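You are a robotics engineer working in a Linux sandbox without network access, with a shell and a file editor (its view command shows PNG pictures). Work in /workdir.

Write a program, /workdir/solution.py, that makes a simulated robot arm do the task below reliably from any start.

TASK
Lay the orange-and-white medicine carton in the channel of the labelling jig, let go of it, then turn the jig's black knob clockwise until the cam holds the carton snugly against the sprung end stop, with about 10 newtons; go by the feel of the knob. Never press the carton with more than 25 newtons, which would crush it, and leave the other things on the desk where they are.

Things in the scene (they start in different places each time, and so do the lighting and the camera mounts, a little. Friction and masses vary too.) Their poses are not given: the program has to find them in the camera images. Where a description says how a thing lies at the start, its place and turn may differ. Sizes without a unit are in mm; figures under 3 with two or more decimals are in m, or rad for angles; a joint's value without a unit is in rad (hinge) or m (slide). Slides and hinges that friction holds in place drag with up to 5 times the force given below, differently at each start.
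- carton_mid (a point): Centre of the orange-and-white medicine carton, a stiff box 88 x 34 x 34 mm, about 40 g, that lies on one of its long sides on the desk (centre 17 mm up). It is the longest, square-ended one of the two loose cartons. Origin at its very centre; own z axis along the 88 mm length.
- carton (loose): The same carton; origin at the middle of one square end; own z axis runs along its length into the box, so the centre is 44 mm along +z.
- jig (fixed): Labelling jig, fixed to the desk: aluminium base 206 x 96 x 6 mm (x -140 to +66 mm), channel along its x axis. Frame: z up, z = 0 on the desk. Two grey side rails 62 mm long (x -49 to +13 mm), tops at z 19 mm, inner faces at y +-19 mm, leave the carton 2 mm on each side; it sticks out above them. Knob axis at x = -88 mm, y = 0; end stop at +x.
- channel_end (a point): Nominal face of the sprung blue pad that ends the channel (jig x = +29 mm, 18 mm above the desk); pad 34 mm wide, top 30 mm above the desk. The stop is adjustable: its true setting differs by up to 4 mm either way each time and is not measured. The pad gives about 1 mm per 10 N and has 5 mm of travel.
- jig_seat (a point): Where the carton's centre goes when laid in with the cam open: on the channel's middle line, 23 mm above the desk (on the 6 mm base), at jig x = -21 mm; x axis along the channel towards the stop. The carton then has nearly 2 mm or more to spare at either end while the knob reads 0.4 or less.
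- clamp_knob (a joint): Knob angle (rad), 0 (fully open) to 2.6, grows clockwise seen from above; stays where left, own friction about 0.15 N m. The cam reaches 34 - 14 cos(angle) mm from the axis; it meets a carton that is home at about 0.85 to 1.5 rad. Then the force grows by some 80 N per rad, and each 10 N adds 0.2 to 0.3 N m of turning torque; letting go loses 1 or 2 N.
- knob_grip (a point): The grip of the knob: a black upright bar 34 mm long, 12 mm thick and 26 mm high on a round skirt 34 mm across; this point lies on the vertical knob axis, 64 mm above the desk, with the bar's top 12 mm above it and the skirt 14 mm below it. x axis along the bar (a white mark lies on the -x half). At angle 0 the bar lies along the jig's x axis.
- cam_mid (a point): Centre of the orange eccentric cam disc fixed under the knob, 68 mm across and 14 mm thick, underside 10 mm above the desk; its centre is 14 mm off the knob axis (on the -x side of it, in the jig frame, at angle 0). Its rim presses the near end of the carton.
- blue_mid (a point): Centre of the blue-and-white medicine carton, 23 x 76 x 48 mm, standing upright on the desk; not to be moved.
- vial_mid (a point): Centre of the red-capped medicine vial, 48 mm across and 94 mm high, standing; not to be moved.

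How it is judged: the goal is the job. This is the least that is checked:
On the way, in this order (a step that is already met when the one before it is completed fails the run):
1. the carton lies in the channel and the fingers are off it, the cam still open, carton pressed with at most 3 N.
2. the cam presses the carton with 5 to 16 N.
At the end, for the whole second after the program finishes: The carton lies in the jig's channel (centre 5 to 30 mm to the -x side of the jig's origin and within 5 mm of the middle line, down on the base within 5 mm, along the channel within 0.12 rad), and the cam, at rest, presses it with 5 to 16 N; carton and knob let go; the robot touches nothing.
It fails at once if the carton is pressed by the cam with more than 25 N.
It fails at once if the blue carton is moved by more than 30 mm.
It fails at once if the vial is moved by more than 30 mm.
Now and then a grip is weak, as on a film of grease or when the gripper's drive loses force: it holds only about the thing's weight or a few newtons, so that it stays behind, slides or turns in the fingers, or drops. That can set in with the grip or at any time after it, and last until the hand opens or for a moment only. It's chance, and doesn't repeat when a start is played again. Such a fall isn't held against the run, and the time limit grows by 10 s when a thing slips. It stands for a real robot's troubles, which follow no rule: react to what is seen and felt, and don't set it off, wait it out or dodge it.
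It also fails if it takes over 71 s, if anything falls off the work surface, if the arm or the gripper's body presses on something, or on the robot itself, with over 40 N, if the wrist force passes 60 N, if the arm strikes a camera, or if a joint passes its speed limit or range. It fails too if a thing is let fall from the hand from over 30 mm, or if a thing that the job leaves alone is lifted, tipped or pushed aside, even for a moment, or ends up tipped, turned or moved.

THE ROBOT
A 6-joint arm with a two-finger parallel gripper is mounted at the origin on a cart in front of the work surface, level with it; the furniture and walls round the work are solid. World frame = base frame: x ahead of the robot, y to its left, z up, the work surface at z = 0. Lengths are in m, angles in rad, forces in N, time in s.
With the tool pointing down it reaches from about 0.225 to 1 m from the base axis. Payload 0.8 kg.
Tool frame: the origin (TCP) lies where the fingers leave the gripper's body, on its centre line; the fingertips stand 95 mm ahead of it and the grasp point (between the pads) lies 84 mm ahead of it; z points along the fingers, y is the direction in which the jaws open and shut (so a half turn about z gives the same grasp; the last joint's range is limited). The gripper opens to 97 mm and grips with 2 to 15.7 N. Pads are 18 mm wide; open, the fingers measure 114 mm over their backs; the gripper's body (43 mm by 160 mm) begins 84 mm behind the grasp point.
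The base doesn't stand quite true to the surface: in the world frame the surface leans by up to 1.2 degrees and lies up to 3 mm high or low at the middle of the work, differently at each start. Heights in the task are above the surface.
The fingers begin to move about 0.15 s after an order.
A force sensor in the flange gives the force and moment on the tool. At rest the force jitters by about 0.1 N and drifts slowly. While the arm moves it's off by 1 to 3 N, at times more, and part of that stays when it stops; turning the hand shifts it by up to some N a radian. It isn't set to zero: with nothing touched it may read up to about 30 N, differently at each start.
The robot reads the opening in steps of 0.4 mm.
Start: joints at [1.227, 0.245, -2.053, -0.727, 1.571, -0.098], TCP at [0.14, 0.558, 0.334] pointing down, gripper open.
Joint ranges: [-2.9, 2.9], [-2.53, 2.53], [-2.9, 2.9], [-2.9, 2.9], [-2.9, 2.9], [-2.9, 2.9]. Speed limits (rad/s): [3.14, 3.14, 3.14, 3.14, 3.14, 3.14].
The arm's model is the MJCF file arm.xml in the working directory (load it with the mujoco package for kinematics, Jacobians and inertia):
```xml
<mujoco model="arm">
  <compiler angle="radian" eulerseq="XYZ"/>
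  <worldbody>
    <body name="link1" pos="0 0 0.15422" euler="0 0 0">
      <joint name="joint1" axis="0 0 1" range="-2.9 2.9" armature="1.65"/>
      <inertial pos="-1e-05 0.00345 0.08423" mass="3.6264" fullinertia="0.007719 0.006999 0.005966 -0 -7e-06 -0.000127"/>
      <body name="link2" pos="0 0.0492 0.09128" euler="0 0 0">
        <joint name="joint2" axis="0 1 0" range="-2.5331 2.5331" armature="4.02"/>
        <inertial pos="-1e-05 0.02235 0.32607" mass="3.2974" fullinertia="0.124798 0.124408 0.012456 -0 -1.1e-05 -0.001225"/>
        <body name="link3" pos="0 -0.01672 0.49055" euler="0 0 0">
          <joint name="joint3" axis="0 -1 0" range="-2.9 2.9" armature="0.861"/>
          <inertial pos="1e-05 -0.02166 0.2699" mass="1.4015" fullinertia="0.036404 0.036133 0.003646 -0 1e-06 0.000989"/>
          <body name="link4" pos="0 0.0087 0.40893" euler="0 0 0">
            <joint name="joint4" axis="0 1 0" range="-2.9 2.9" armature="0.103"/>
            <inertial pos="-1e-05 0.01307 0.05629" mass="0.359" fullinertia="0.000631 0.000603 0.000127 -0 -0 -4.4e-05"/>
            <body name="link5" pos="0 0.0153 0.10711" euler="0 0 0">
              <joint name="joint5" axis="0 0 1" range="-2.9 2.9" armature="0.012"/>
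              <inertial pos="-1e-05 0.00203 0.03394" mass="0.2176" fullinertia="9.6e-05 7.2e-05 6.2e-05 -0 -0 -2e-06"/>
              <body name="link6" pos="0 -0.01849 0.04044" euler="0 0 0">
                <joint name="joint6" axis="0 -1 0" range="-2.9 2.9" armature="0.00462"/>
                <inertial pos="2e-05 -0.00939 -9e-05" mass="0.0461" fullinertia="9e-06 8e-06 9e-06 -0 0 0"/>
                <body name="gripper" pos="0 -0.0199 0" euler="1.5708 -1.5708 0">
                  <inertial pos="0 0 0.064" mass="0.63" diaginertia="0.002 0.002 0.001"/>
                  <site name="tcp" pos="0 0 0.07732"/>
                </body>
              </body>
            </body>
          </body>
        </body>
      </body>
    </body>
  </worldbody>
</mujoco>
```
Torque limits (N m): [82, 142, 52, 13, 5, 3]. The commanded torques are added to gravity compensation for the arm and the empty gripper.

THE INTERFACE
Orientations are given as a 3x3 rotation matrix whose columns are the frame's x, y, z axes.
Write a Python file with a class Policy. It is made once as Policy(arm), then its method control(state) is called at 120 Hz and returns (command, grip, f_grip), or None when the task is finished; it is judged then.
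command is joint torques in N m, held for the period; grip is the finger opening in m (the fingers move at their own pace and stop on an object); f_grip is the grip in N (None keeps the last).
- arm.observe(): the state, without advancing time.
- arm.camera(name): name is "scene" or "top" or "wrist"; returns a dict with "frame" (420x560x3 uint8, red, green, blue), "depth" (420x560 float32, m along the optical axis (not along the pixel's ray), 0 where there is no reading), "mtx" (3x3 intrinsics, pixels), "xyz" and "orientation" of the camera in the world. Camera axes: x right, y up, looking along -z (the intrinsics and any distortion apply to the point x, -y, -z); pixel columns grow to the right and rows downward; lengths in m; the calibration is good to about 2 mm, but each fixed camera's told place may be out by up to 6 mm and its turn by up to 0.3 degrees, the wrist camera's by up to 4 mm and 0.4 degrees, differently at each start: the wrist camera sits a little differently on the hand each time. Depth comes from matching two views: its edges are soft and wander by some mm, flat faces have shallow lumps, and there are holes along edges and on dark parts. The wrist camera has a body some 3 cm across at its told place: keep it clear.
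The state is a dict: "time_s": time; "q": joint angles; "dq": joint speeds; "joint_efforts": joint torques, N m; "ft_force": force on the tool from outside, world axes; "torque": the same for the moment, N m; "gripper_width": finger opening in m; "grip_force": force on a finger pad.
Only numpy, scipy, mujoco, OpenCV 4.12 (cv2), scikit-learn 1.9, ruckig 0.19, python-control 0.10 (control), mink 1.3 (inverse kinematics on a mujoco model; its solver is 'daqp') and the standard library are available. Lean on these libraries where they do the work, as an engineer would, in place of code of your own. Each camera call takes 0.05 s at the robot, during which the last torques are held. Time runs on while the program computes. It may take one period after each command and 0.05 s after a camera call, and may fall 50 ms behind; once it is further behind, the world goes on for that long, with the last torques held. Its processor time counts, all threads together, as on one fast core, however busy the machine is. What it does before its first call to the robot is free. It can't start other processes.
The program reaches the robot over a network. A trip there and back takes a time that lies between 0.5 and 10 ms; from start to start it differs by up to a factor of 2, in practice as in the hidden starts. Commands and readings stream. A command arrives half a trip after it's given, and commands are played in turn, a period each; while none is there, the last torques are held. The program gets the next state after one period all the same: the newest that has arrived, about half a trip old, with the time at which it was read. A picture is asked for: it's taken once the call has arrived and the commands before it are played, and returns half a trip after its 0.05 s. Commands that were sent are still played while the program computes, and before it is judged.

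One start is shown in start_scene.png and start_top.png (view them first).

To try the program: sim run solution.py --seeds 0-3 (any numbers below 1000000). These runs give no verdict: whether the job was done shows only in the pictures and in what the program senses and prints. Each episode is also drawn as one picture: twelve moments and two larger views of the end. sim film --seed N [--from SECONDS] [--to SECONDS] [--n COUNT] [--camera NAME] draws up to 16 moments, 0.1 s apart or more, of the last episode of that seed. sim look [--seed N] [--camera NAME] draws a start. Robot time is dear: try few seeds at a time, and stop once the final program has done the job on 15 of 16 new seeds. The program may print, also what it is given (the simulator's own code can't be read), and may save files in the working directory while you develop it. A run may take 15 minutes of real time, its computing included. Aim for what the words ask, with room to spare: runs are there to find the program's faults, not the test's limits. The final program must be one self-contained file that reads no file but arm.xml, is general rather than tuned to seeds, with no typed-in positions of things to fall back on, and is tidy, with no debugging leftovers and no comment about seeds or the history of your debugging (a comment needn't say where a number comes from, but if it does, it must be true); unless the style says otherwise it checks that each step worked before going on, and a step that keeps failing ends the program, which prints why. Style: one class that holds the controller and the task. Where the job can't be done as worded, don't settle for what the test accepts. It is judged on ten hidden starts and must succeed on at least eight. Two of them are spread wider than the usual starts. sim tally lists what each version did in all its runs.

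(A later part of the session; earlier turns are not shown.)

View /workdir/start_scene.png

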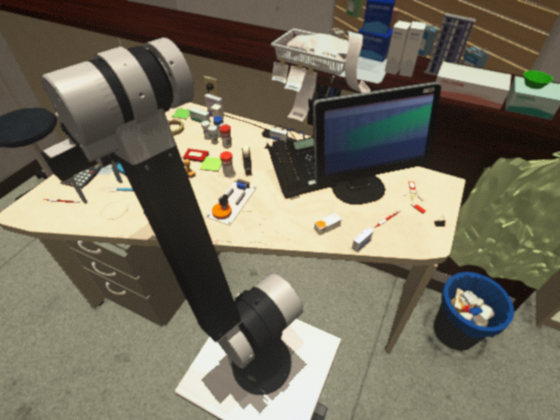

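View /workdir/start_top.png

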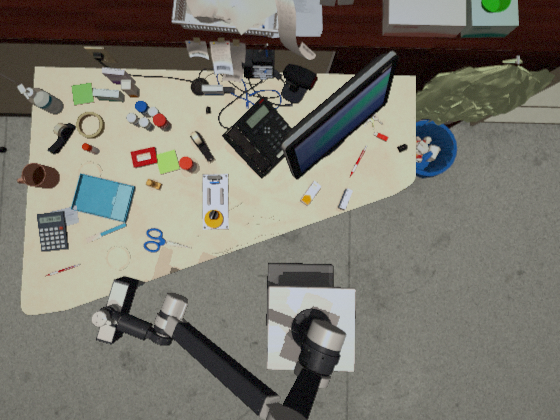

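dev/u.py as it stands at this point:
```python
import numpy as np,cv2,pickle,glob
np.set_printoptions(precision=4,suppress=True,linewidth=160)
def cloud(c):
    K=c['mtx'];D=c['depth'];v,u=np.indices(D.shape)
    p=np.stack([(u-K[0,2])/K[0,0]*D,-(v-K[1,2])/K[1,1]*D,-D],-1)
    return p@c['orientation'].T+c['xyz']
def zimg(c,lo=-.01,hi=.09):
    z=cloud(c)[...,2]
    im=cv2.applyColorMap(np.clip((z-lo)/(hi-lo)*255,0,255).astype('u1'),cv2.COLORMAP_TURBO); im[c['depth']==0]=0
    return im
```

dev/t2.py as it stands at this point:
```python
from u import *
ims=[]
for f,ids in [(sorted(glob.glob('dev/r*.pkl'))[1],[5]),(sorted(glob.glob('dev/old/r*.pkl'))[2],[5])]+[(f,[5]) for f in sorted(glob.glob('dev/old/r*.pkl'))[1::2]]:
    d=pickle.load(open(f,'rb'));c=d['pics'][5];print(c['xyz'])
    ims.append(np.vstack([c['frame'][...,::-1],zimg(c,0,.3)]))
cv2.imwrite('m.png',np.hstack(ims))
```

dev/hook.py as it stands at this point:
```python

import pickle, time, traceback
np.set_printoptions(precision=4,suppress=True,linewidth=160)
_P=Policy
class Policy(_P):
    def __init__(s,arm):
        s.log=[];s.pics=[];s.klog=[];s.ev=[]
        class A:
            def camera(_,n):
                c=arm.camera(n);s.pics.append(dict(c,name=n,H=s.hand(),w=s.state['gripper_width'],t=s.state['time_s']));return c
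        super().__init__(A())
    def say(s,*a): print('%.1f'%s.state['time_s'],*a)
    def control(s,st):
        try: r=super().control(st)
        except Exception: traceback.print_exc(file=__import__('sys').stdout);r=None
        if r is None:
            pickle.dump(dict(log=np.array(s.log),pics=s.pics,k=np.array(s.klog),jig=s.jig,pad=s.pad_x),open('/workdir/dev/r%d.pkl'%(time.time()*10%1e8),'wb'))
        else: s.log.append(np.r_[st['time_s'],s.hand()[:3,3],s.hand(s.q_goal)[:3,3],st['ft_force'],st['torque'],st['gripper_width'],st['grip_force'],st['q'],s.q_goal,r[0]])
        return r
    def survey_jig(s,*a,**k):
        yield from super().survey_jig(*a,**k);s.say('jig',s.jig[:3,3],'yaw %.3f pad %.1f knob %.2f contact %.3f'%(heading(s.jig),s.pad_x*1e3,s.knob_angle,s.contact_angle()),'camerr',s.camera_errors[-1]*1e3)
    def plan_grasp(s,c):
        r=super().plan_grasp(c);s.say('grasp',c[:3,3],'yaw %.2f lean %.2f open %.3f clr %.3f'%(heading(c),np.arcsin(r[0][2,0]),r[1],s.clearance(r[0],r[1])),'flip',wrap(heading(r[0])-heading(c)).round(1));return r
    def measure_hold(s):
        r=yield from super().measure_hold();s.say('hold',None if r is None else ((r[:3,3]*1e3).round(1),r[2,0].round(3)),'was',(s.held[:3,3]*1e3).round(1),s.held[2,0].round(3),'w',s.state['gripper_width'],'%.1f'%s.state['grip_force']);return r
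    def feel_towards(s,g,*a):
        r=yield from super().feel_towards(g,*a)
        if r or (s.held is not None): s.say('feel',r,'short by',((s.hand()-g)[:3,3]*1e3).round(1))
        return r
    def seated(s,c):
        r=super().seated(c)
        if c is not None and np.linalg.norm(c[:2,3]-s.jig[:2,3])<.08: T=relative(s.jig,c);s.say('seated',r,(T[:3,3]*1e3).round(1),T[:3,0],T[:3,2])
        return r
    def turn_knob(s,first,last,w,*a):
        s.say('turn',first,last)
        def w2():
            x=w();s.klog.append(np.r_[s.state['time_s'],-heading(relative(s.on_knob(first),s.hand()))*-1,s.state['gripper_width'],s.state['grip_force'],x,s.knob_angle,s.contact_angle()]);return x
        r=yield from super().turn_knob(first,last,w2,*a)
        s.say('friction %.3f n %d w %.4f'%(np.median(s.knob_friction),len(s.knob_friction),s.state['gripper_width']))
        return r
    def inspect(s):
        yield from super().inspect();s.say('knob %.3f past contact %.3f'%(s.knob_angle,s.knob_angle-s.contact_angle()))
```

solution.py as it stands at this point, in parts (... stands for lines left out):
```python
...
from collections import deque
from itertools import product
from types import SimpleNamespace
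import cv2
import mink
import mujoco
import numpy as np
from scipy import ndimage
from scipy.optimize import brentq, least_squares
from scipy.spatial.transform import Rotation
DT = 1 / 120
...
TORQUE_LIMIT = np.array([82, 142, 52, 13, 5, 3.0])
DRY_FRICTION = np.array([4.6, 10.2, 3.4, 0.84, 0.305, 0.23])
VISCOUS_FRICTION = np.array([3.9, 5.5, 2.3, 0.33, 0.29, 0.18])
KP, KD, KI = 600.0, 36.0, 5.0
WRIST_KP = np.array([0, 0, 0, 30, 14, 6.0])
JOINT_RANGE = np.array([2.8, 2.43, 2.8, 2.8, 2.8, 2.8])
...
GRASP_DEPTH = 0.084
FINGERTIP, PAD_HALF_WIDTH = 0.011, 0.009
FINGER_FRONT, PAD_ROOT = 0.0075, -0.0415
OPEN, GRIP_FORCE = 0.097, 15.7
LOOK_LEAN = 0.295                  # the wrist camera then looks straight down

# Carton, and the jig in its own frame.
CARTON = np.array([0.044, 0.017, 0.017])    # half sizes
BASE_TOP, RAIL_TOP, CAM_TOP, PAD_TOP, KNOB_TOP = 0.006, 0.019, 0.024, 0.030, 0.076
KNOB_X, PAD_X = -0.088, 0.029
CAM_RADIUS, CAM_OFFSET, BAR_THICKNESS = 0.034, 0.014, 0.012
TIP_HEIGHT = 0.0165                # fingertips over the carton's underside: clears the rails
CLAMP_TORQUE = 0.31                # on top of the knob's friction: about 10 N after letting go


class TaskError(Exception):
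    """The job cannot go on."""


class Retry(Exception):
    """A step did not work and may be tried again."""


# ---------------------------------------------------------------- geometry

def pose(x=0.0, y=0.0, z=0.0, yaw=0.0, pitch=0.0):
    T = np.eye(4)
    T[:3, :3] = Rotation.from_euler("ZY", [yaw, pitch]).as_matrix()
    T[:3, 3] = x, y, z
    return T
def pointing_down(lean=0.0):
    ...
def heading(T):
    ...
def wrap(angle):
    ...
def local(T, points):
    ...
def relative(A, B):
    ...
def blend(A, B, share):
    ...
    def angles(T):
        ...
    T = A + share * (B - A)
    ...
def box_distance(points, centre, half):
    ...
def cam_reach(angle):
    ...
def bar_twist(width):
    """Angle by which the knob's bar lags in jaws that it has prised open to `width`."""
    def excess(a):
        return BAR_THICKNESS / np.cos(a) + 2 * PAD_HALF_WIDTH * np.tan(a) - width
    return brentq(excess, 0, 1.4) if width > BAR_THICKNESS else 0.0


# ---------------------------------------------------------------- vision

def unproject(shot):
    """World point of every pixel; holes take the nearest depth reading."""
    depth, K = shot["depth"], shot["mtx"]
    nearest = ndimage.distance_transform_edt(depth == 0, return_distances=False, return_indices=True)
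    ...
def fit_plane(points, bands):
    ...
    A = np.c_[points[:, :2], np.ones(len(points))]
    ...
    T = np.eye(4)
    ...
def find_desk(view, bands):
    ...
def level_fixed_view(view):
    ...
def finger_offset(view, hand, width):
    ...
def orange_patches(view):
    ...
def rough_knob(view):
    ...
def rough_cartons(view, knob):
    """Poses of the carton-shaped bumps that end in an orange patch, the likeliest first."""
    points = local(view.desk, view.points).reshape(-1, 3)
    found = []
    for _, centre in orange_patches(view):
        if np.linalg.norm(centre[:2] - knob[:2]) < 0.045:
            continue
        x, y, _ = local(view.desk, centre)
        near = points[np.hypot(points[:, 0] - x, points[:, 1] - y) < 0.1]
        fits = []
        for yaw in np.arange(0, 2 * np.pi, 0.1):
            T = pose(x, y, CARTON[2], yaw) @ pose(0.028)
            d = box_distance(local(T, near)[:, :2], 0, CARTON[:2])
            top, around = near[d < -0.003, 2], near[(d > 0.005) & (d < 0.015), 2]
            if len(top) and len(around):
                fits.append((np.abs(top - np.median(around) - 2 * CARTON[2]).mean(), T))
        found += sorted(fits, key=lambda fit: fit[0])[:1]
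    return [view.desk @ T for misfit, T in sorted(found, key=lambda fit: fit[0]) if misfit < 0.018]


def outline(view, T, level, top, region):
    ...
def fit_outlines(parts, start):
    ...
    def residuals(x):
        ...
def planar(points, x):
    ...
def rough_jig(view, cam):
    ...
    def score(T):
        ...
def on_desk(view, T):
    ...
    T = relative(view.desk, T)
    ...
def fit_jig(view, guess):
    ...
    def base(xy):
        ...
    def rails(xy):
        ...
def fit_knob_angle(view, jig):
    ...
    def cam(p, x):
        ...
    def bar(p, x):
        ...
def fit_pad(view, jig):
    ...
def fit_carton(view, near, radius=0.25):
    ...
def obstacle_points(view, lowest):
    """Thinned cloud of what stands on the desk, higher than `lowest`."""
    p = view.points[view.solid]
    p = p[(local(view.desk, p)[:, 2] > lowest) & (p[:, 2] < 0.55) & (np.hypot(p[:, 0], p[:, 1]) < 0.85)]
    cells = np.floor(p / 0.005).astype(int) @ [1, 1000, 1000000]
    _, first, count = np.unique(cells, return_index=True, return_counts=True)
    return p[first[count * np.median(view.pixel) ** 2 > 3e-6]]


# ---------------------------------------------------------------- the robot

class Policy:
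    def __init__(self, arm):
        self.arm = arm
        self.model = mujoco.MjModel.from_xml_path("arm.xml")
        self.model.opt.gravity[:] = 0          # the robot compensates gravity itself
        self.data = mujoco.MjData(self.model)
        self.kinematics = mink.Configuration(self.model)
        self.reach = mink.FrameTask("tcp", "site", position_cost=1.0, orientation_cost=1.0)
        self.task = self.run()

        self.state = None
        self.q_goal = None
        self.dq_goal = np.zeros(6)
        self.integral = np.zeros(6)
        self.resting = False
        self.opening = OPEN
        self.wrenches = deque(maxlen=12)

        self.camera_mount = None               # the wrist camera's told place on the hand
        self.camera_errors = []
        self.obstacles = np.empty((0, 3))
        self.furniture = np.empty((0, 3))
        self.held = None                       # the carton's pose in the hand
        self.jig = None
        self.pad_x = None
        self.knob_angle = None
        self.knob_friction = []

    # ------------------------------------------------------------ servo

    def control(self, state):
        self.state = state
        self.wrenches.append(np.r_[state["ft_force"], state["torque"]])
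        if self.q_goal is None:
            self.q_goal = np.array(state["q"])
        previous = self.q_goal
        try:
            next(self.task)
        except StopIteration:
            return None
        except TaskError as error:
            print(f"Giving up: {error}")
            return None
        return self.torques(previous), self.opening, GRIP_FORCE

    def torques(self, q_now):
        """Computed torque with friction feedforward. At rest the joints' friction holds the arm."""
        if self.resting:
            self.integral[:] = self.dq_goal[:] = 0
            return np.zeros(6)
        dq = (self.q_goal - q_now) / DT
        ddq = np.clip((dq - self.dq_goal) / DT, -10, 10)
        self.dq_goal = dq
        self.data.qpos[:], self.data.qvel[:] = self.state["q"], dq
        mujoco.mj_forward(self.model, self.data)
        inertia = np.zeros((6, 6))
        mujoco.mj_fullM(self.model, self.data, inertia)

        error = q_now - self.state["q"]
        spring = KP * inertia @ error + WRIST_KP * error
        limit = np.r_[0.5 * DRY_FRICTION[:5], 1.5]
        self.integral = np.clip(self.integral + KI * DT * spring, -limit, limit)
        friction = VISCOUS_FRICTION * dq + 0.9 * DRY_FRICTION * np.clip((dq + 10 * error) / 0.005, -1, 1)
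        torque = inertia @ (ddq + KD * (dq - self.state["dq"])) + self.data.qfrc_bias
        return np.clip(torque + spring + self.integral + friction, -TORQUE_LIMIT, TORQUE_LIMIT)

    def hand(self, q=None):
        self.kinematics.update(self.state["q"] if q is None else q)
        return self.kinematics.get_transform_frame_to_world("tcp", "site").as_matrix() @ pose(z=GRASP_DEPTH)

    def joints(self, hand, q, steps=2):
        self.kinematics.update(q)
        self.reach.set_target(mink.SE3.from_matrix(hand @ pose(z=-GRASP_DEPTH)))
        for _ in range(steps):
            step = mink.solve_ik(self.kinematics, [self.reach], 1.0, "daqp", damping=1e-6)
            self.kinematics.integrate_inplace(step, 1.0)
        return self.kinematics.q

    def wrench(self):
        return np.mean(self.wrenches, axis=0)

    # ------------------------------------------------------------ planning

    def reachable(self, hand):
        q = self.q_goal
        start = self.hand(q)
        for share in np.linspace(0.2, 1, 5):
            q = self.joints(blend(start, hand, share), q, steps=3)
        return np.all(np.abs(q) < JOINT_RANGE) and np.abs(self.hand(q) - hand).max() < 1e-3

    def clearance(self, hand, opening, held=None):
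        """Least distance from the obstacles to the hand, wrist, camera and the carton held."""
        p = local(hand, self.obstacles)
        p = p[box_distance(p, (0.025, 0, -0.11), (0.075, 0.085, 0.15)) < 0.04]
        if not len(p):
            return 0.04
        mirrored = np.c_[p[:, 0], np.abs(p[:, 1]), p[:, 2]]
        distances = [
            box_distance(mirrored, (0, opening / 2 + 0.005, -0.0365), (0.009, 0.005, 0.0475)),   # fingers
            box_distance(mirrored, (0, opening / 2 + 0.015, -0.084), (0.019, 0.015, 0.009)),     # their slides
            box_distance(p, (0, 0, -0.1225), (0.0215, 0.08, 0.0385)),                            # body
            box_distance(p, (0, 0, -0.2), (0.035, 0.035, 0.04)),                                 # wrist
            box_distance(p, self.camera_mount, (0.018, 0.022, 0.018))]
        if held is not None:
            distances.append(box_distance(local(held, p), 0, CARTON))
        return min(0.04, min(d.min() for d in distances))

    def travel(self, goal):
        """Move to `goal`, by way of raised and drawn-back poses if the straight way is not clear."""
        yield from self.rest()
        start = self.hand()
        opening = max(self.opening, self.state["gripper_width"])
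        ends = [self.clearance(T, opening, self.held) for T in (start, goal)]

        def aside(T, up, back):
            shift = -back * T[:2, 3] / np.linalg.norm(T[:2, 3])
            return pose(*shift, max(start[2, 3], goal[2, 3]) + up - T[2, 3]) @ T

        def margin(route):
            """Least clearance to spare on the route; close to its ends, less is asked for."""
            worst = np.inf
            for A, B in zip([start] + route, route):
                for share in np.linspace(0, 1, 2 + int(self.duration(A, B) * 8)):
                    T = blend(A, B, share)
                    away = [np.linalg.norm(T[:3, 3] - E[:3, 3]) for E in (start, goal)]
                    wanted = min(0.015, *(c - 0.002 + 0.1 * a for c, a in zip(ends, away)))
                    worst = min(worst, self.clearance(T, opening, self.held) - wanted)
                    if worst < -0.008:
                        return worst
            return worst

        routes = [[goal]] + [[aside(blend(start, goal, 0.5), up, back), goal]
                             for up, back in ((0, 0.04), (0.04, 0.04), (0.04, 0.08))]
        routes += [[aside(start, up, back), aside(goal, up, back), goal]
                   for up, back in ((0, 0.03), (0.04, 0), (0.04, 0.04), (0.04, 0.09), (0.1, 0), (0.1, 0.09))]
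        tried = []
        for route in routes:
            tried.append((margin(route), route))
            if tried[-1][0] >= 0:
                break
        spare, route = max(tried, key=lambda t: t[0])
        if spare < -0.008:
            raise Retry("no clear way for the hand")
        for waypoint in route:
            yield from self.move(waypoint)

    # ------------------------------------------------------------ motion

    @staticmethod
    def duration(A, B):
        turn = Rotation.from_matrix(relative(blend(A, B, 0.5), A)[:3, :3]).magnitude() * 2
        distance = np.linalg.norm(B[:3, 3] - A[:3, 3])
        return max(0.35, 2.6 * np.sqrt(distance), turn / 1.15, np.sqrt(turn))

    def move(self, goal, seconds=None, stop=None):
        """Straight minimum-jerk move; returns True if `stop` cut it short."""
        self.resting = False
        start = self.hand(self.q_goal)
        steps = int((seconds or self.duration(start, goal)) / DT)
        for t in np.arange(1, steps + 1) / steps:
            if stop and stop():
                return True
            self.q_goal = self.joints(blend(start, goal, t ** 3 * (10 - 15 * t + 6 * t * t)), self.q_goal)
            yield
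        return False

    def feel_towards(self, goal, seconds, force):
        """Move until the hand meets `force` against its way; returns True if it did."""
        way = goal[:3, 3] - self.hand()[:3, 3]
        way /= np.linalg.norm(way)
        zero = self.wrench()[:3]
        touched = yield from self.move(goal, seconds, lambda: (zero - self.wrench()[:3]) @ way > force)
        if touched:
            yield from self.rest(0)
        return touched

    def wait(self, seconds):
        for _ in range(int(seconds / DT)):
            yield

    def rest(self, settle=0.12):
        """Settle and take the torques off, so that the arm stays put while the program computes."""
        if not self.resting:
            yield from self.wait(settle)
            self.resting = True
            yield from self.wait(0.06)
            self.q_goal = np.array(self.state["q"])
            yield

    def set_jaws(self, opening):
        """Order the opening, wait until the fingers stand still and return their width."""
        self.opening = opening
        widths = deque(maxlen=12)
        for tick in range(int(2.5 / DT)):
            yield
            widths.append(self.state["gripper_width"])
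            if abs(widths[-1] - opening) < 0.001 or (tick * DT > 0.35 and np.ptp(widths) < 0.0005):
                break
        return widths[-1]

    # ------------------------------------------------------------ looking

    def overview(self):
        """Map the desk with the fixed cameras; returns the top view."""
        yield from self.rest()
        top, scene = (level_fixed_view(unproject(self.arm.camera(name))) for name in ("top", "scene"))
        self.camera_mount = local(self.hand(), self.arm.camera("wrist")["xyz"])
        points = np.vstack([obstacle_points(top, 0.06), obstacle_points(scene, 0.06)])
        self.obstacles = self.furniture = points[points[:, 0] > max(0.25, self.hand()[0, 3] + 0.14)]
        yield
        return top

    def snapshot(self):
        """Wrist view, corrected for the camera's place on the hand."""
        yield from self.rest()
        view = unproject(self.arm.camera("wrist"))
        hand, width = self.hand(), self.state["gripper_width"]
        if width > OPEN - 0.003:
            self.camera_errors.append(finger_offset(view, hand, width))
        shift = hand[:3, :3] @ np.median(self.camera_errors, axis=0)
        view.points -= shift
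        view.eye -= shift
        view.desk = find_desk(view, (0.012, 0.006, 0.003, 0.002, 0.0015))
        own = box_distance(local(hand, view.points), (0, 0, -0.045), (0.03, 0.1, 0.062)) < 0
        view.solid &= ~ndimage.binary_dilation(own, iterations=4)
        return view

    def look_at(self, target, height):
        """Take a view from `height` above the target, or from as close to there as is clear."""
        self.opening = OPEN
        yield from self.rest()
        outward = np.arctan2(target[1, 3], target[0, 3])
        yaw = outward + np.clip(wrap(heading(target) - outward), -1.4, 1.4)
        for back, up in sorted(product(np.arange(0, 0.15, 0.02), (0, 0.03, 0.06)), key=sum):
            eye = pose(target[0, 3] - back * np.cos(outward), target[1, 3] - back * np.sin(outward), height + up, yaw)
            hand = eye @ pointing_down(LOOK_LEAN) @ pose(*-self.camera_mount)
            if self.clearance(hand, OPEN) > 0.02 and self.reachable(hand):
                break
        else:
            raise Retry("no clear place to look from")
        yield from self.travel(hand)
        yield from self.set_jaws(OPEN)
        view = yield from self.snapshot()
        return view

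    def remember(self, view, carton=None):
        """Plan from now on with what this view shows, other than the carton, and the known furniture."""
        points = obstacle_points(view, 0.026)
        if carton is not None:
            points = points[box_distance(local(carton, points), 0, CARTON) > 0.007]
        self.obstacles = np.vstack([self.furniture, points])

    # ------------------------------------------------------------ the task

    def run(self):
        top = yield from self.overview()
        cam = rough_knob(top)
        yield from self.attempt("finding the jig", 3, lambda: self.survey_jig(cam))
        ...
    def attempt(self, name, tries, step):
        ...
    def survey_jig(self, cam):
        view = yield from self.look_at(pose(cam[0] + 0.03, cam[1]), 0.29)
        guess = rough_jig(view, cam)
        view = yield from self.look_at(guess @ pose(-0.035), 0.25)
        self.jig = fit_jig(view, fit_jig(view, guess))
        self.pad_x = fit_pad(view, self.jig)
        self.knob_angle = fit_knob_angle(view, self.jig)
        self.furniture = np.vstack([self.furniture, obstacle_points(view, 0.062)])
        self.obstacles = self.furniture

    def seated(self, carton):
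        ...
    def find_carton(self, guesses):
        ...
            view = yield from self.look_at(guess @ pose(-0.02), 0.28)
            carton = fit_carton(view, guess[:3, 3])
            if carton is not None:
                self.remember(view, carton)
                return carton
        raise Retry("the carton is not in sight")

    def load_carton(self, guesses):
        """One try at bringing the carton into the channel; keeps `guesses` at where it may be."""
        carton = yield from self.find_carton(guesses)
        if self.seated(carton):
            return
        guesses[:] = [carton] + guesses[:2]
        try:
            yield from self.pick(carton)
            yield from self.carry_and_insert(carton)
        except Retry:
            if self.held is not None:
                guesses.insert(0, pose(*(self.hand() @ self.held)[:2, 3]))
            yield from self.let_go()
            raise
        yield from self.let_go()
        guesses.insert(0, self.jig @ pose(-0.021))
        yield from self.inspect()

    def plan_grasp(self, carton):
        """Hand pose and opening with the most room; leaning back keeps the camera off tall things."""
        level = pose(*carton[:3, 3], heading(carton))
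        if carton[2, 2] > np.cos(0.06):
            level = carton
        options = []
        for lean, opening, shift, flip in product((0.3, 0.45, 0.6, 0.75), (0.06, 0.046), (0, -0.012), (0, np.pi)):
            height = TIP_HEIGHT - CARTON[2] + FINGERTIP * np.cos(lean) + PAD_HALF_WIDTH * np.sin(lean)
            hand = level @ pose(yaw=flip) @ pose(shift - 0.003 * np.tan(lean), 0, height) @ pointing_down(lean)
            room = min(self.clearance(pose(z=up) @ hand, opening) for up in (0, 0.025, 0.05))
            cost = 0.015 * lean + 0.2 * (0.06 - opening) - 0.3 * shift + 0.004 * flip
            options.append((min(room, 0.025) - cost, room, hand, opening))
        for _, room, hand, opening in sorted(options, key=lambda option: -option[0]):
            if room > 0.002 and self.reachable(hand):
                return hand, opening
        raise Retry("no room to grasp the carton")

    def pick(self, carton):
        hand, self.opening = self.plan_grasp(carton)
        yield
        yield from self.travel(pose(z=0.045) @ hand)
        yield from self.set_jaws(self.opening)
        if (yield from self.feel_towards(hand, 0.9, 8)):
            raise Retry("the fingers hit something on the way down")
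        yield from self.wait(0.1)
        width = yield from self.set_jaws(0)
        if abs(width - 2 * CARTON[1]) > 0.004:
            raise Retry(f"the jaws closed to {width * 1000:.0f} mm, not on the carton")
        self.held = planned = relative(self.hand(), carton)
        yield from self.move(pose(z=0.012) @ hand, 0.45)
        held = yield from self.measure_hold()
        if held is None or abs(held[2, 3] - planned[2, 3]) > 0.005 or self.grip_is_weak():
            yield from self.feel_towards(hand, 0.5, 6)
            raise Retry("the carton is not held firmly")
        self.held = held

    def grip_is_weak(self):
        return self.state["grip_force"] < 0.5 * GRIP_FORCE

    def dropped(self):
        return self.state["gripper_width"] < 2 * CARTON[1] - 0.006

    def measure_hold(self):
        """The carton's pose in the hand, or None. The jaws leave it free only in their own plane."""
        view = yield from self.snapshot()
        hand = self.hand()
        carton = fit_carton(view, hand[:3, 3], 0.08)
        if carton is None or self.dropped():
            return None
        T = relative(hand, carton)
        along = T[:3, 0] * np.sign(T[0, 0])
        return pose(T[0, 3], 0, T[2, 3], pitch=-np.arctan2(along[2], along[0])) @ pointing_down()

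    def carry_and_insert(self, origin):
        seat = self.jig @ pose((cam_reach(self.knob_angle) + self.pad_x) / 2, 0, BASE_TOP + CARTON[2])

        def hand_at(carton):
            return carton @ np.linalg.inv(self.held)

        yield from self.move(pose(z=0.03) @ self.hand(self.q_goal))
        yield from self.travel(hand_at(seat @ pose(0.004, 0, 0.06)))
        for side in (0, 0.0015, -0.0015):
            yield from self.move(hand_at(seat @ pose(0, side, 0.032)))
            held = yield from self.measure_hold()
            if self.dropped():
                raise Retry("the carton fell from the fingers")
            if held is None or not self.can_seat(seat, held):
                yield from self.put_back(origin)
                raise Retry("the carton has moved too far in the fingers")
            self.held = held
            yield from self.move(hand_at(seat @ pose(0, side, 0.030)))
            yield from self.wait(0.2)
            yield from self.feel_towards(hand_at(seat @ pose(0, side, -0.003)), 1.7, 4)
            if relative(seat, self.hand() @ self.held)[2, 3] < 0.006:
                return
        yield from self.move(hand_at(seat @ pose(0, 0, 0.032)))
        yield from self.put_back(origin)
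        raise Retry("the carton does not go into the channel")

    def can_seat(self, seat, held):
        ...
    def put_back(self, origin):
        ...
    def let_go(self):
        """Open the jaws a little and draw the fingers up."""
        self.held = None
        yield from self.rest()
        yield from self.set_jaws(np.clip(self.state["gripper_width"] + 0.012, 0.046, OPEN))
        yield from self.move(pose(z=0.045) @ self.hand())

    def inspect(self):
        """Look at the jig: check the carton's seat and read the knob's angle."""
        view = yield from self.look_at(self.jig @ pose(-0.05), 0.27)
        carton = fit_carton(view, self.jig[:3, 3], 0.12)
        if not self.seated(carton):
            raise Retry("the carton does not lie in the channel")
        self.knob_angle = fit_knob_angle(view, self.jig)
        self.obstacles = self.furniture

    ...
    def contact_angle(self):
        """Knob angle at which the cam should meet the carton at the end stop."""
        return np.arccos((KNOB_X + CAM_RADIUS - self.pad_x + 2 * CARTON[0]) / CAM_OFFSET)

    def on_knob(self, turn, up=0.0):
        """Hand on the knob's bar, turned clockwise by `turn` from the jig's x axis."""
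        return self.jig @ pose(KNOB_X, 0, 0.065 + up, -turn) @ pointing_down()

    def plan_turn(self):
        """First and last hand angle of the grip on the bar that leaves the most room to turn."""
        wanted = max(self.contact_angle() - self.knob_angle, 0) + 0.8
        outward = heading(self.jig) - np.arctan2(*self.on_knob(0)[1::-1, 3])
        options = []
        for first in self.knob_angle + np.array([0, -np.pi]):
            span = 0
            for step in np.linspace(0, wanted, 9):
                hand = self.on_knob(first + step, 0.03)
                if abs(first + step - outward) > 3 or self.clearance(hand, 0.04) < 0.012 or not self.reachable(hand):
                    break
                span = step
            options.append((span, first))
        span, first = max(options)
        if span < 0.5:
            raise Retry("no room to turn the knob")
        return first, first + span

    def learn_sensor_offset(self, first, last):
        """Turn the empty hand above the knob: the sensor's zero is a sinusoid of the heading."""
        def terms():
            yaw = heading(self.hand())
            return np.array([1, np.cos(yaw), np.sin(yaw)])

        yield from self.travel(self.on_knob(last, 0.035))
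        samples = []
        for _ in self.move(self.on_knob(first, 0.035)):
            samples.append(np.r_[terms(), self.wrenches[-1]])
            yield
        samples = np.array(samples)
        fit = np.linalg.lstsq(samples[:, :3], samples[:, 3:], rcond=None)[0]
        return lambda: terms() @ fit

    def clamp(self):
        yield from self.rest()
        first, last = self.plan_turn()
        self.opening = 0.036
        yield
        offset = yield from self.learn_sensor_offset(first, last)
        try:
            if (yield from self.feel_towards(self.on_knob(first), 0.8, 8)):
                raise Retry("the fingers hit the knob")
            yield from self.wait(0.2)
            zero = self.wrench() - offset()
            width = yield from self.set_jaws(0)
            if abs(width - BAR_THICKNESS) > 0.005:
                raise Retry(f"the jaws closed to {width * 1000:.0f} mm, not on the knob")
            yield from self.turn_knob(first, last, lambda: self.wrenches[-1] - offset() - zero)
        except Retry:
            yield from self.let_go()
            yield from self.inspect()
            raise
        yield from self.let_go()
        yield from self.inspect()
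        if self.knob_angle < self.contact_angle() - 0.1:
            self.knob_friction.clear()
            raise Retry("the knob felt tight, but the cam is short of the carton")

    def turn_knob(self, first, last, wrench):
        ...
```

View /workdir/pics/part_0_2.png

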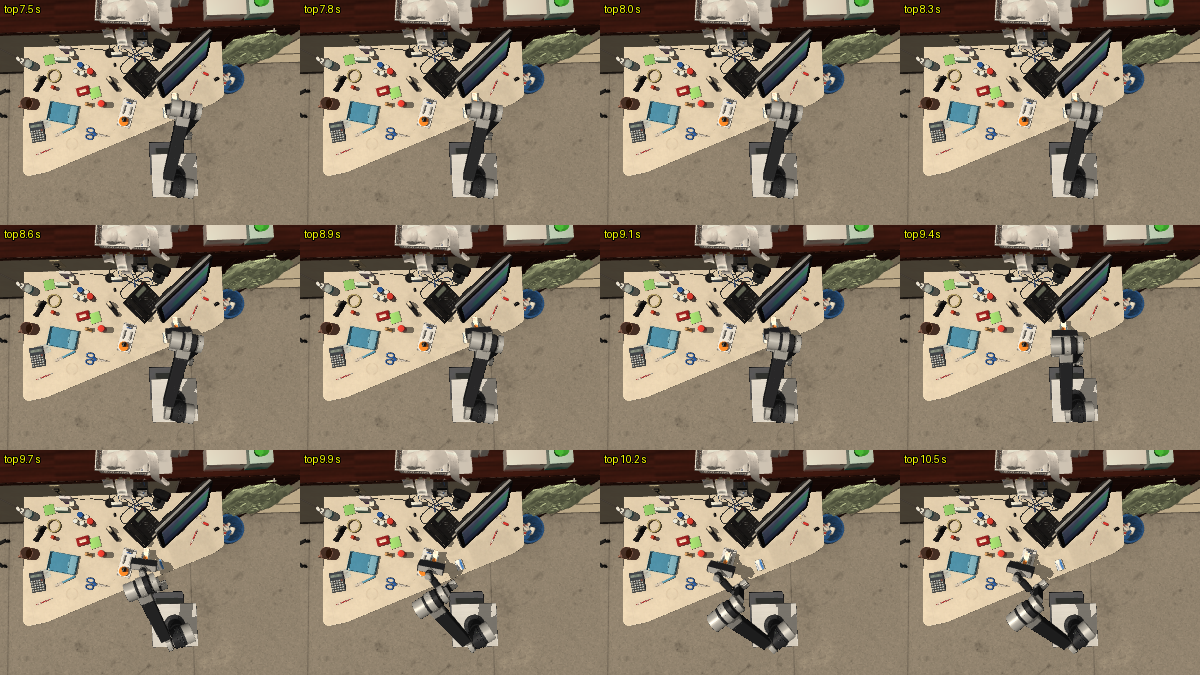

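```bash
cd /workdir; cp dev/r*.pkl /tmp/; cat > dev/t3.py <<'E'
import sys;sys.path.insert(0,'.')
from u import *
from solution import *
import matplotlib; matplotlib.use('Agg'); import matplotlib.pyplot as plt
d=pickle.load(open(sorted(glob.glob('dev/r*.pkl'))[1],'rb'));pics=d['pics']
pickle.dump(d,open('dev/s33.pkl','wb'))
top,sc=[level_fixed_view(unproject(c)) for c in pics[:2]]
fig,ax=plt.subplots(2,3,figsize=(20,13))
H=pics[0]['H']
for v in(top,sc):
    p=local(H,v.points[v.solid]);k=np.linalg.norm(p-[0,0,-.12],axis=1)<.2;p=p[k]*1e3
    ax[0,0].scatter(p[:,1],-p[:,2],s=5);ax[0,1].scatter(p[:,0],-p[:,2],s=5);ax[0,2].scatter(p[:,1],p[:,0],c=-p[:,2],s=15)
c=pics[5];v=unproject(c);e=finger_offset(v,c['H'],c['w']);s=c['H'][:3,:3]@e;v.points-=s;v.eye-=s;v.desk=find_desk(v,(.012,.006,.003,.002))
own = box_distance(local(c['H'], v.points), (0, 0, -0.045), (0.03, 0.1, 0.062)) < 0
v.solid &= ~ndimage.binary_dilation(own, iterations=4)
C=fit_carton(v,np.array([.5,0,0]));print(C[:3,3],heading(C))
clouds=[obstacle_points(top,.06),obstacle_points(sc,.06),obstacle_points(v,.04)]
for o in clouds:
    p=local(C,o)*1e3;p=p[(abs(p[:,0])<200)&(abs(p[:,1])<200)&(p[:,2]<300)]
    ax[1,0].scatter(p[:,0],p[:,1],s=4);ax[1,1].scatter(p[:,1],p[:,2],s=4);ax[1,2].scatter(p[:,0],p[:,2],s=4)
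for a in ax.ravel():a.set_aspect('equal');a.grid()
plt.tight_layout();plt.savefig('p.png',dpi=85)
P=Policy(None);P.camera_mount=np.array([.078,-.003,-.141])
for name,o in(('all',np.vstack(clouds)),('wrist',clouds[2])):
  P.obstacles=o;print(name)
  for lean in(0,.3,.45,.6,.75,.9,1.05):
    print(lean,[round(1e3*P.clearance(C@pose(sh,0,.014)@pointing_down(lean),.05)) for sh in(0,-.012,-.024,-.034)])
E
python dev/t3.py
```

View /workdir/p.png

```text
[ 0.549  -0.0098  0.016 ] -0.6349859779885164
all
0 [-21, -21, -21, -21]
0.3 [-21, -21, -21, -13]
0.45 [-21, -15, -4, 5]
0.6 [-8, 2, 12, 20]
0.75 [8, 16, 20, 22]
0.9 [19, 21, 24, 29]
1.05 [21, 25, 33, 40]
wrist
0 [-21, -21, -21, -21]
0.3 [-21, -21, -17, -8]
0.45 [-21, -10, 0, 9]
0.6 [-2, 8, 18, 26]
0.75 [16, 25, 30, 32]
0.9 [29, 31, 35, 38]
1.05 [32, 37, 40, 40]
```

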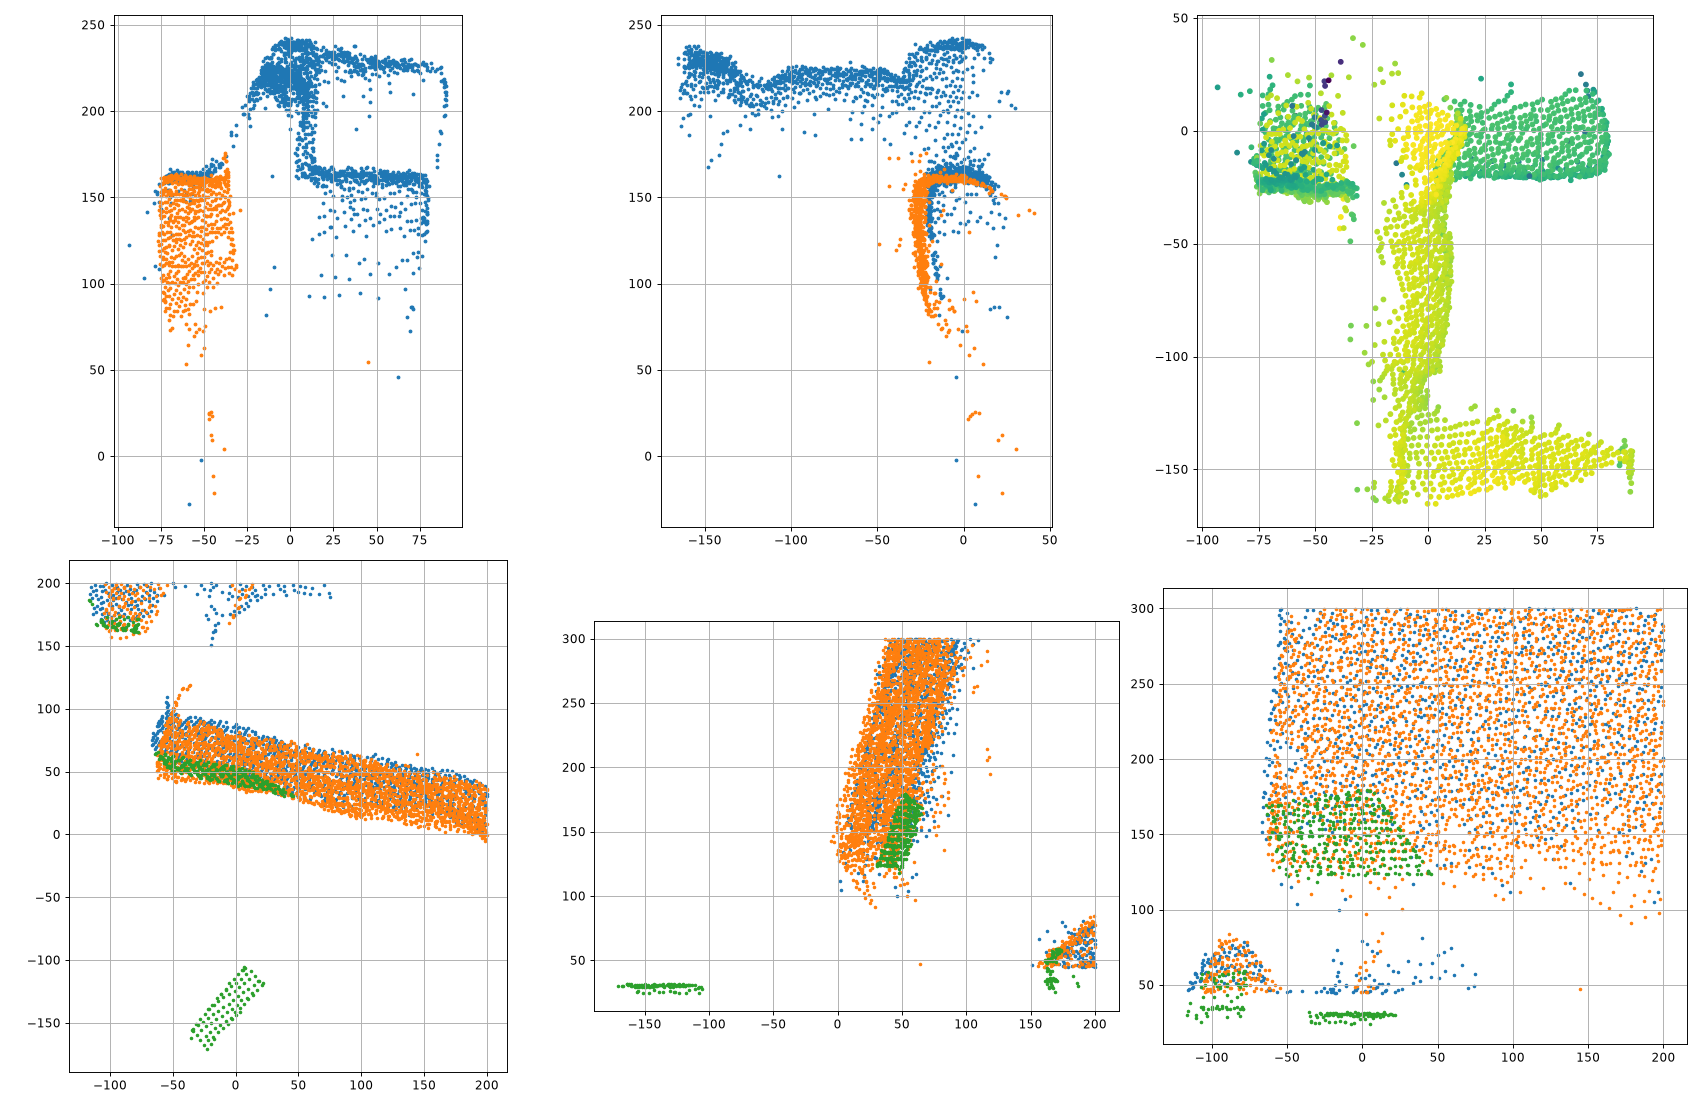

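```bash
cd /workdir; python - <<'E'
s=open('solution.py').read()
def rep(a,b):
    global s
    assert s.count(a)==1,(s.count(a),a)
    s=s.replace(a,b)
def between(a,b,new):
    global s
    i=s.index(a);j=s.index(b,i) if b else len(s)
    s=s[:i]+new+s[j:]
rep("CLAMP_TORQUE = 0.31","CARRY_HEIGHT = 0.07                # the carton's underside: clears the blue carton\nCLAMP_TORQUE = 0.30")
rep("""                fits.append((np.abs(top - np.median(around) - 2 * CARTON[2]).mean(), T))""",
"""                misfit = np.abs(top - np.median(around) - 2 * CARTON[2])
                fits.append((np.minimum(misfit, 0.03).mean(), T))""")
rep("if misfit < 0.018]","if misfit < 0.02]")
between("    def clearance(","    def travel(",'''    def clearance(self, hand, opening, held=None):
        """Least distance, up to 4 cm, from the obstacles to the hand, wrist, camera and carton held."""
        wrist = (hand @ [0, 0, -0.2, 1])[:3]
        link = np.cross(hand[:3, 2], [wrist[1], -wrist[0], 0])     # from the wrist back to joint 4
        link /= np.linalg.norm(link)
        p = self.obstacles[self.obstacles[:, 2] < 0.13] - wrist
        distances = [np.linalg.norm(p - np.outer(np.clip(p @ link, 0, 0.15), link), axis=1) - 0.04]

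        p = local(hand, self.obstacles)
        p = p[(np.abs(p[:, 0]) < 0.14) & (np.abs(p[:, 1]) < 0.12)]
        mirrored = np.c_[p[:, 0], np.abs(p[:, 1]), p[:, 2]]
        distances += [
            box_distance(mirrored, (0, opening / 2 + 0.005, -0.0365), (0.009, 0.005, 0.0475)),   # fingers
            box_distance(mirrored, (0, opening / 2 + 0.015, -0.084), (0.019, 0.015, 0.009)),     # their slides
            box_distance(p, (0, 0, -0.1225), (0.0215, 0.08, 0.0385)),                            # body
            box_distance(p, (0, 0, -0.2), (0.03, 0.03, 0.04)),                                   # wrist
            box_distance(p, self.camera_mount, (0.018, 0.022, 0.018))]
        if held is not None:
            distances.append(box_distance(local(held, p), 0, CARTON))
        return min(d.min(initial=0.04) for d in distances)

''')
rep("wanted = min(0.015,","wanted = min(0.02,")
rep("""        for waypoint in route:
            yield from self.move(waypoint)
""","""        for waypoint in route:
            if self.held is None:
                yield from self.move(waypoint)
            elif (yield from self.move(waypoint, 1.3 * self.duration(self.hand(), waypoint), self.dropped)):
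                raise Retry("the carton fell from the fingers")
""")
rep("""        for t in np.arange(1, steps + 1) / steps:
            if stop and stop():
                return True
""","""        for t in np.arange(1, steps + 1) / steps:
            if stop and stop():
                yield from self.brake()
                return True
""")
rep("""    def feel_towards(""","""    def brake(self):
        speed = self.dq_goal
        steps = int(np.abs(speed).max() / 6 / DT)
        for left in range(steps, 0, -1):
            self.q_goal = self.q_goal + speed * DT * left / (steps + 1)
            yield

    def feel_towards(""")
rep("obstacle_points(top, 0.06), obstacle_points(scene, 0.06)","obstacle_points(top, 0.036), obstacle_points(scene, 0.036)")
between("    def remember(","    # ------------------------------------------------------------ the task",'''    def remember(self, view, carton):
        """Plan from now on with the furniture and what this view shows, leaving out the carton."""
        def without_carton(points, margin):
            return points[box_distance(local(carton, points), 0, CARTON) > margin]

        self.furniture = without_carton(self.furniture, 0.018)
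        self.obstacles = np.vstack([self.furniture, without_carton(obstacle_points(view, 0.026), 0.007)])

''')
rep("""        self.furniture = np.vstack([self.furniture, obstacle_points(view, 0.062)])
        self.obstacles = self.furniture
""","""        beside = box_distance(local(self.jig, self.furniture), (-0.055, 0, 0), (0.085, 0.04, 0.095)) > 0
        self.obstacles = self.furniture = np.vstack([self.furniture[beside], obstacle_points(view, 0.04)])
""")
between("    def load_carton(","    def grip_is_weak(",'''    def load_carton(self, guesses):
        """One try at bringing the carton into the channel; keeps `guesses` at where it may be."""
        carton = yield from self.find_carton(guesses)
        if self.seated(carton):
            yield from self.inspect()
            return
        guesses[:] = [carton, self.seat()]
        grasp = self.plan_grasp(carton)
        yield
        yield from self.travel(pose(*grasp.retreat) @ grasp.hand)
        try:
            yield from self.pick(carton, grasp)
            yield from self.insert(carton, grasp)
        except Retry:
            guesses.insert(0, pose(*self.hand()[:2, 3]))
            yield from self.let_go(grasp.retreat)
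            raise
        yield from self.let_go()
        guesses.reverse()
        yield from self.inspect()

    def seat(self):
        """The carton's pose in the channel, midway between the cam and the end stop."""
        return self.jig @ pose((cam_reach(self.knob_angle) + self.pad_x) / 2, 0, BASE_TOP + CARTON[2])

    def plan_grasp(self, carton):
        """Grasp and way out with the most room; leaning back keeps the hand off tall things."""
        level = carton if carton[2, 2] > np.cos(0.06) else pose(*carton[:3, 3], heading(carton))
        rise = max(CARRY_HEIGHT + CARTON[2] - carton[2, 3], 0.05)
        options = []
        for lean, shift, opening, back, flip in product((0.3, 0.45, 0.6, 0.72), (0, 0.01, 0.02, 0.028),
                                                        (0.06, 0.046), (0, 0.04, 0.08), (0, np.pi)):
            cost = 0.012 * lean + 0.4 * shift + 0.2 * (0.06 - opening) + 0.03 * back + 0.003 * flip
            options.append((cost, lean, shift, opening, back, flip))
        best, best_score = None, -np.inf
        for cost, lean, shift, opening, back, flip in sorted(options):
            if 0.025 - cost < best_score:
                break
            height = TIP_HEIGHT - CARTON[2] + FINGERTIP * np.cos(lean) + PAD_HALF_WIDTH * np.sin(lean)
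            grip = pose(-shift, 0, height) @ pointing_down(lean)
            hand, held = level @ pose(yaw=flip) @ grip, np.linalg.inv(grip)
            retreat = np.array([0, 0, rise]) - back * level[:3, 0] * np.cos(flip)
            room = 0.025
            for share in (0, 1, 0.67, 0.33):
                room = min(room, self.clearance(pose(*share * retreat) @ hand, opening, held if share else None))
                if room < max(0.002, best_score + cost):
                    break
            else:
                if self.can_seat(held) and self.reachable(hand):
                    best, best_score = SimpleNamespace(hand=hand, opening=opening, retreat=retreat), room - cost
        if best is None:
            raise Retry("no room to grasp the carton")
        self.opening = best.opening
        return best

    def can_seat(self, held):
        """Whether the hand clears the rails and the knob when it seats a carton held like this."""
        hand = self.seat() @ np.linalg.inv(held)
        T = relative(self.jig, hand)
        tips = T[2, 3] + FINGERTIP * T[2, 2] - PAD_HALF_WIDTH * abs(T[2, 0])
        obstacles, self.obstacles = self.obstacles, self.furniture
        room = self.clearance(hand, 0.04)
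        self.obstacles = obstacles
        return tips > RAIL_TOP - 0.002 and -0.1 < T[2, 0] < np.sin(0.8) and room > 0.003

    def pick(self, carton, grasp):
        yield from self.set_jaws(grasp.opening)
        if (yield from self.feel_towards(grasp.hand, 1.2, 8)):
            raise Retry("the fingers hit something on the way down")
        yield from self.wait(0.1)
        width = yield from self.set_jaws(0)
        if abs(width - 2 * CARTON[1]) > 0.004:
            raise Retry(f"the jaws closed to {width * 1000:.0f} mm, not on the carton")
        self.held = relative(self.hand(), carton)
        yield from self.move(pose(*0.2 * grasp.retreat) @ grasp.hand, 0.5)
        held = yield from self.measure_hold()
        if held is None or np.linalg.norm((held - self.held)[[0, 2], 3]) > 0.006 or self.grip_is_weak():
            yield from self.feel_towards(grasp.hand, 0.6, 6)
            raise Retry("the carton is not held firmly")
        self.held = held
        yield from self.move(pose(*grasp.retreat) @ grasp.hand, 0.8)

''')
between("    def carry_and_insert(","    def inspect(",'''    def carrying(self, carton):
        """Hand pose that puts the held carton at this pose."""
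        return carton @ np.linalg.inv(self.held)

    def insert(self, origin, grasp):
        """Carry the carton over the channel and feel it down; if it lands on a rail, try to either side."""
        seat = self.seat()
        yield from self.travel(self.carrying(seat @ pose(0.004, 0, CARRY_HEIGHT - BASE_TOP)))
        for side in (0, 0.0015, -0.0015):
            held = yield from self.measure_hold()
            if self.dropped():
                raise Retry("the carton fell from the fingers")
            if held is None or not self.can_seat(held):
                trouble = "the carton has moved too far in the fingers"
                break
            self.held = held
            above = self.carrying(seat @ pose(0, side, 0.028))
            yield from self.move(above)
            yield from self.wait(0.25)
            yield from self.feel_towards(self.carrying(seat @ pose(0, side, -0.003)), 1.7, 4)
            if relative(seat, self.hand() @ self.held)[2, 3] < 0.006:
                return
            yield from self.move(above)
        else:
            trouble = "the carton does not go into the channel"
        yield from self.move(self.carrying(seat @ pose(0.004, 0, CARRY_HEIGHT)))
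        yield from self.travel(pose(*grasp.retreat) @ grasp.hand)
        yield from self.wait(0.15)
        yield from self.feel_towards(grasp.hand, 1.8, 4)
        raise Retry(trouble)

    def let_go(self, retreat=(0, 0, 0.045)):
        """Open the jaws a little and draw the fingers away."""
        self.held = None
        yield from self.rest()
        yield from self.set_jaws(np.clip(self.state["gripper_width"] + 0.012, 0.046, OPEN))
        if self.hand()[2, 3] < 0.085:
            yield from self.move(pose(*retreat) @ self.hand())

''')
rep("def insert(self, origin, grasp)","def insert(self, grasp)");rep("self.insert(carton, grasp)","self.insert(grasp)")
between("    def plan_turn(","    def learn_sensor_offset(",'''    def plan_turn(self, back):
        """Hand angles at the grip and at the far end of the turn, for the grip with the most room."""
        wanted = max(self.contact_angle() - self.knob_angle, 0) + 0.8
        outward = heading(self.jig) - np.arctan2(*self.on_knob(0)[1::-1, 3])
        away = np.linalg.norm(local(self.on_knob(0), self.furniture)[:, :2], axis=1) > 0.035
        self.obstacles = self.furniture[away]
        options = []
        for first in self.knob_angle + np.array([0, -np.pi]):
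            span = 0
            for step in np.linspace(-back, wanted, 11):
                hand = self.on_knob(first + step)
                if abs(first + step - outward) > 3 or self.clearance(hand, 0.04) < 0.008 or not self.reachable(hand):
                    break
                span = step
            options.append((span, first))
        self.obstacles = self.furniture
        span, first = max(options)
        if span < 0.4:
            raise Retry("no room to turn the knob")
        return first, first + span

''')
between("    def clamp(",None,'''    def knows_friction(self):
        return len(self.knob_friction) >= 20

    def clamp(self):
        """One try at tightening. A knob too near the carton to feel its friction is first turned back."""
        yield from self.rest()
        contact = self.contact_angle()
        back = 0 if self.knows_friction() else max(self.knob_angle - (contact - 0.4), 0)
        first, last = self.plan_turn(back)
        self.opening = 0.036
        yield
        offset = yield from self.learn_sensor_offset(first, last)
        try:
            if (yield from self.feel_towards(self.on_knob(first), 0.8, 8)):
                raise Retry("the fingers hit the knob")
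            yield from self.wait(0.2)
            zero = self.wrench() - offset()
            width = yield from self.set_jaws(0)
            if abs(width - BAR_THICKNESS) > 0.005:
                raise Retry(f"the jaws closed to {width * 1000:.0f} mm, not on the knob")
            yield from self.turn_knob(first, last, lambda: self.wrenches[-1] - offset() - zero, back)
        except Retry:
            yield from self.let_go()
            yield from self.inspect()
            raise
        yield from self.let_go()
        yield from self.inspect()
        if not -0.04 < self.knob_angle - contact < 0.2:
            self.knob_friction.clear()
            raise Retry("the knob felt tight, but the cam's angle does not agree")

    def turn_knob(self, first, last, wrench, back):
        """Turn until the torque stands CLAMP_TORQUE above the friction felt while the cam was free."""
        contact = self.contact_angle()
        turn, speed, shift = first, 0.0, np.zeros(3)
        opening_up = back > 0
        next_sample = self.knob_angle - back + 0.06
        recent = deque(maxlen=10)
        self.resting = False
        while turn < last:
            recent.append(wrench())
            force, torque = np.mean(recent, axis=0)[:3], np.mean(recent, axis=0)[5]
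            twist = bar_twist(self.state["gripper_width"])
            lead = heading(relative(self.on_knob(turn), self.hand()))
            angle = self.knob_angle + turn + lead - first - np.sign(torque) * twist
            if self.grip_is_weak() or twist > 0.6:
                raise Retry("the knob slips in the fingers")
            if opening_up:
                opening_up, wanted = angle > self.knob_angle - back, -0.3
            else:
                if next_sample < angle < contact - 0.15:
                    self.knob_friction.append(torque)
                    next_sample = angle + 0.002
                extra = torque - np.median(self.knob_friction) if self.knows_friction() else 0
                if extra > CLAMP_TORQUE:
                    return
                if angle > contact + 0.19 or (angle > contact - 0.05 and not self.knows_friction()):
                    self.knob_friction.clear()
                    raise Retry("the knob does not tighten where the cam should meet the carton")
                wanted = 0.12 if extra > 0.1 else 0.3
            speed += np.clip(wanted - speed, -2 * DT, 2 * DT)
            turn += speed * DT
            shift += DT * 0.0004 * (force - np.clip(force, -2, 2))     # give way to the knob's true axis
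            self.q_goal = self.joints(pose(*shift) @ self.on_knob(turn), self.q_goal)
            yield
        raise Retry("the wrist is at the end of its turn")
''')
open('solution.py','w').write(s)
h=open('dev/hook.py').read()
h=h.replace("r=super().plan_grasp(c);s.say","t0=time.process_time();g=super().plan_grasp(c);r=(g.hand,g.opening);s.say").replace("round(1));return r\n    def measure_hold","round(1),'shift %.3f'%relative(c,g.hand)[0,3],g.retreat,'cpu %.2f'%(time.process_time()-t0));return g\n    def measure_hold")
open('dev/hook.py','w').write(h)
E
cat > dev/t4.py <<'E'
import sys;sys.path.insert(0,'.')
from u import *
from solution import *
import time
d=pickle.load(open('dev/s33.pkl','rb'));pics=d['pics']
top,sc=[level_fixed_view(unproject(c)) for c in pics[:2]]
P=Policy(None);P.camera_mount=np.array([.078,-.003,-.141]);P.jig=d['jig'];P.pad_x=d['pad'];P.knob_angle=.3
def wv(c):
    v=unproject(c);e=finger_offset(v,c['H'],c['w']);s=c['H'][:3,:3]@e;v.points-=s;v.eye-=s;v.desk=find_desk(v,(.012,.006,.003,.002))
    own = box_distance(local(c['H'], v.points), (0, 0, -0.045), (0.03, 0.1, 0.062)) < 0
    v.solid &= ~ndimage.binary_dilation(own, iterations=4);return v
f=np.vstack([obstacle_points(top,.036),obstacle_points(sc,.036)]);f=f[f[:,0]>.28]
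f=f[box_distance(local(P.jig,f), (-0.055, 0, 0), (0.085, 0.04, 0.095)) > 0];P.furniture=np.vstack([f,obstacle_points(wv(pics[4]),.04)])
v=wv(pics[5]);C=fit_carton(v,np.array([.5,0,0]));P.remember(v,C);P.q_goal=d['log'][-1,15:21];print(len(P.obstacles))
for l in(.3,.45,.6,.72):print(l,[round(1e3*P.clearance(P.seat()@pose(-s,0,.0135)@pointing_down(l),.04)) for s in(0,.01,.02,.028)])
def show(C):
    t=time.time()
    try:
        g=P.plan_grasp(C);T=relative(C,g.hand);r='%.2f/%2.0f/%2.0f/%2.0f'%(np.arcsin(T[2,0]),abs(T[0,3])*1e3,1e3*np.hypot(*g.retreat[:2]),1e3*min(P.clearance(pose(*g.retreat*s)@g.hand,g.opening) for s in(0,.5,1)))
    except Retry: r='-------------'
    return r+' %.1fs'%(time.time()-t)
print(show(C))
P.obstacles=P.obstacles[(P.obstacles[:,2]>.06)|(P.obstacles[:,1]>.1)]
for x,y in[(.56,-.04),(.56,0),(.53,.02),(.5,.05),(.5,.1),(.47,.16),(.58,-.03)]:print(x,y,[show(pose(x,y,.017,a)) for a in(-.9,-.5,0,.5,.9)])
E
python dev/t4.py
```

```text
14383
0.3 [40, 34, 26, 19]
0.45 [37, 31, 23, 16]
0.6 [24, 19, 19, 14]
0.72 [13, 11, 15, 11]
0.72/20/80/20 0.3s
0.56 -0.04 ['------------- 0.3s', '0.72/28/40/13 0.4s', '0.60/ 0/40/28 0.0s', '0.60/ 0/ 0/39 0.0s', '0.60/ 0/ 0/40 0.0s']
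0.56 0 ['------------- 0.3s', '0.72/10/40/13 0.3s', '0.72/ 0/40/20 0.1s', '0.72/ 0/40/33 0.0s', '0.72/ 0/40/34 0.0s']
0.53 0.02 ['0.60/ 0/40/ 7 0.2s', '0.72/20/40/25 0.1s', '0.72/ 0/40/27 0.0s', '0.72/ 0/40/39 0.0s', '0.60/ 0/40/26 0.0s']
0.5 0.05 ['0.72/10/ 0/27 0.1s', '0.72/ 0/40/31 0.0s', '0.60/ 0/40/25 0.0s', '0.60/ 0/40/32 0.0s', '0.60/ 0/40/27 0.0s']
0.5 0.1 ['0.60/ 0/40/25 0.0s', '0.60/ 0/40/32 0.0s', '0.60/ 0/ 0/26 0.0s', '0.72/ 0/ 0/27 0.0s', '0.72/ 0/40/26 0.1s']
0.47 0.16 ['0.30/ 0/ 0/40 0.0s', '0.30/ 0/ 0/40 0.0s', '0.30/ 0/ 0/40 0.0s', '0.30/ 0/ 0/32 0.0s', '0.45/ 0/40/24 0.0s']
0.58 -0.03 ['------------- 0.3s', '0.72/28/80/ 4 0.4s', '0.72/10/40/23 0.1s', '0.72/ 0/40/36 0.0s', '0.60/ 0/40/24 0.0s']
```

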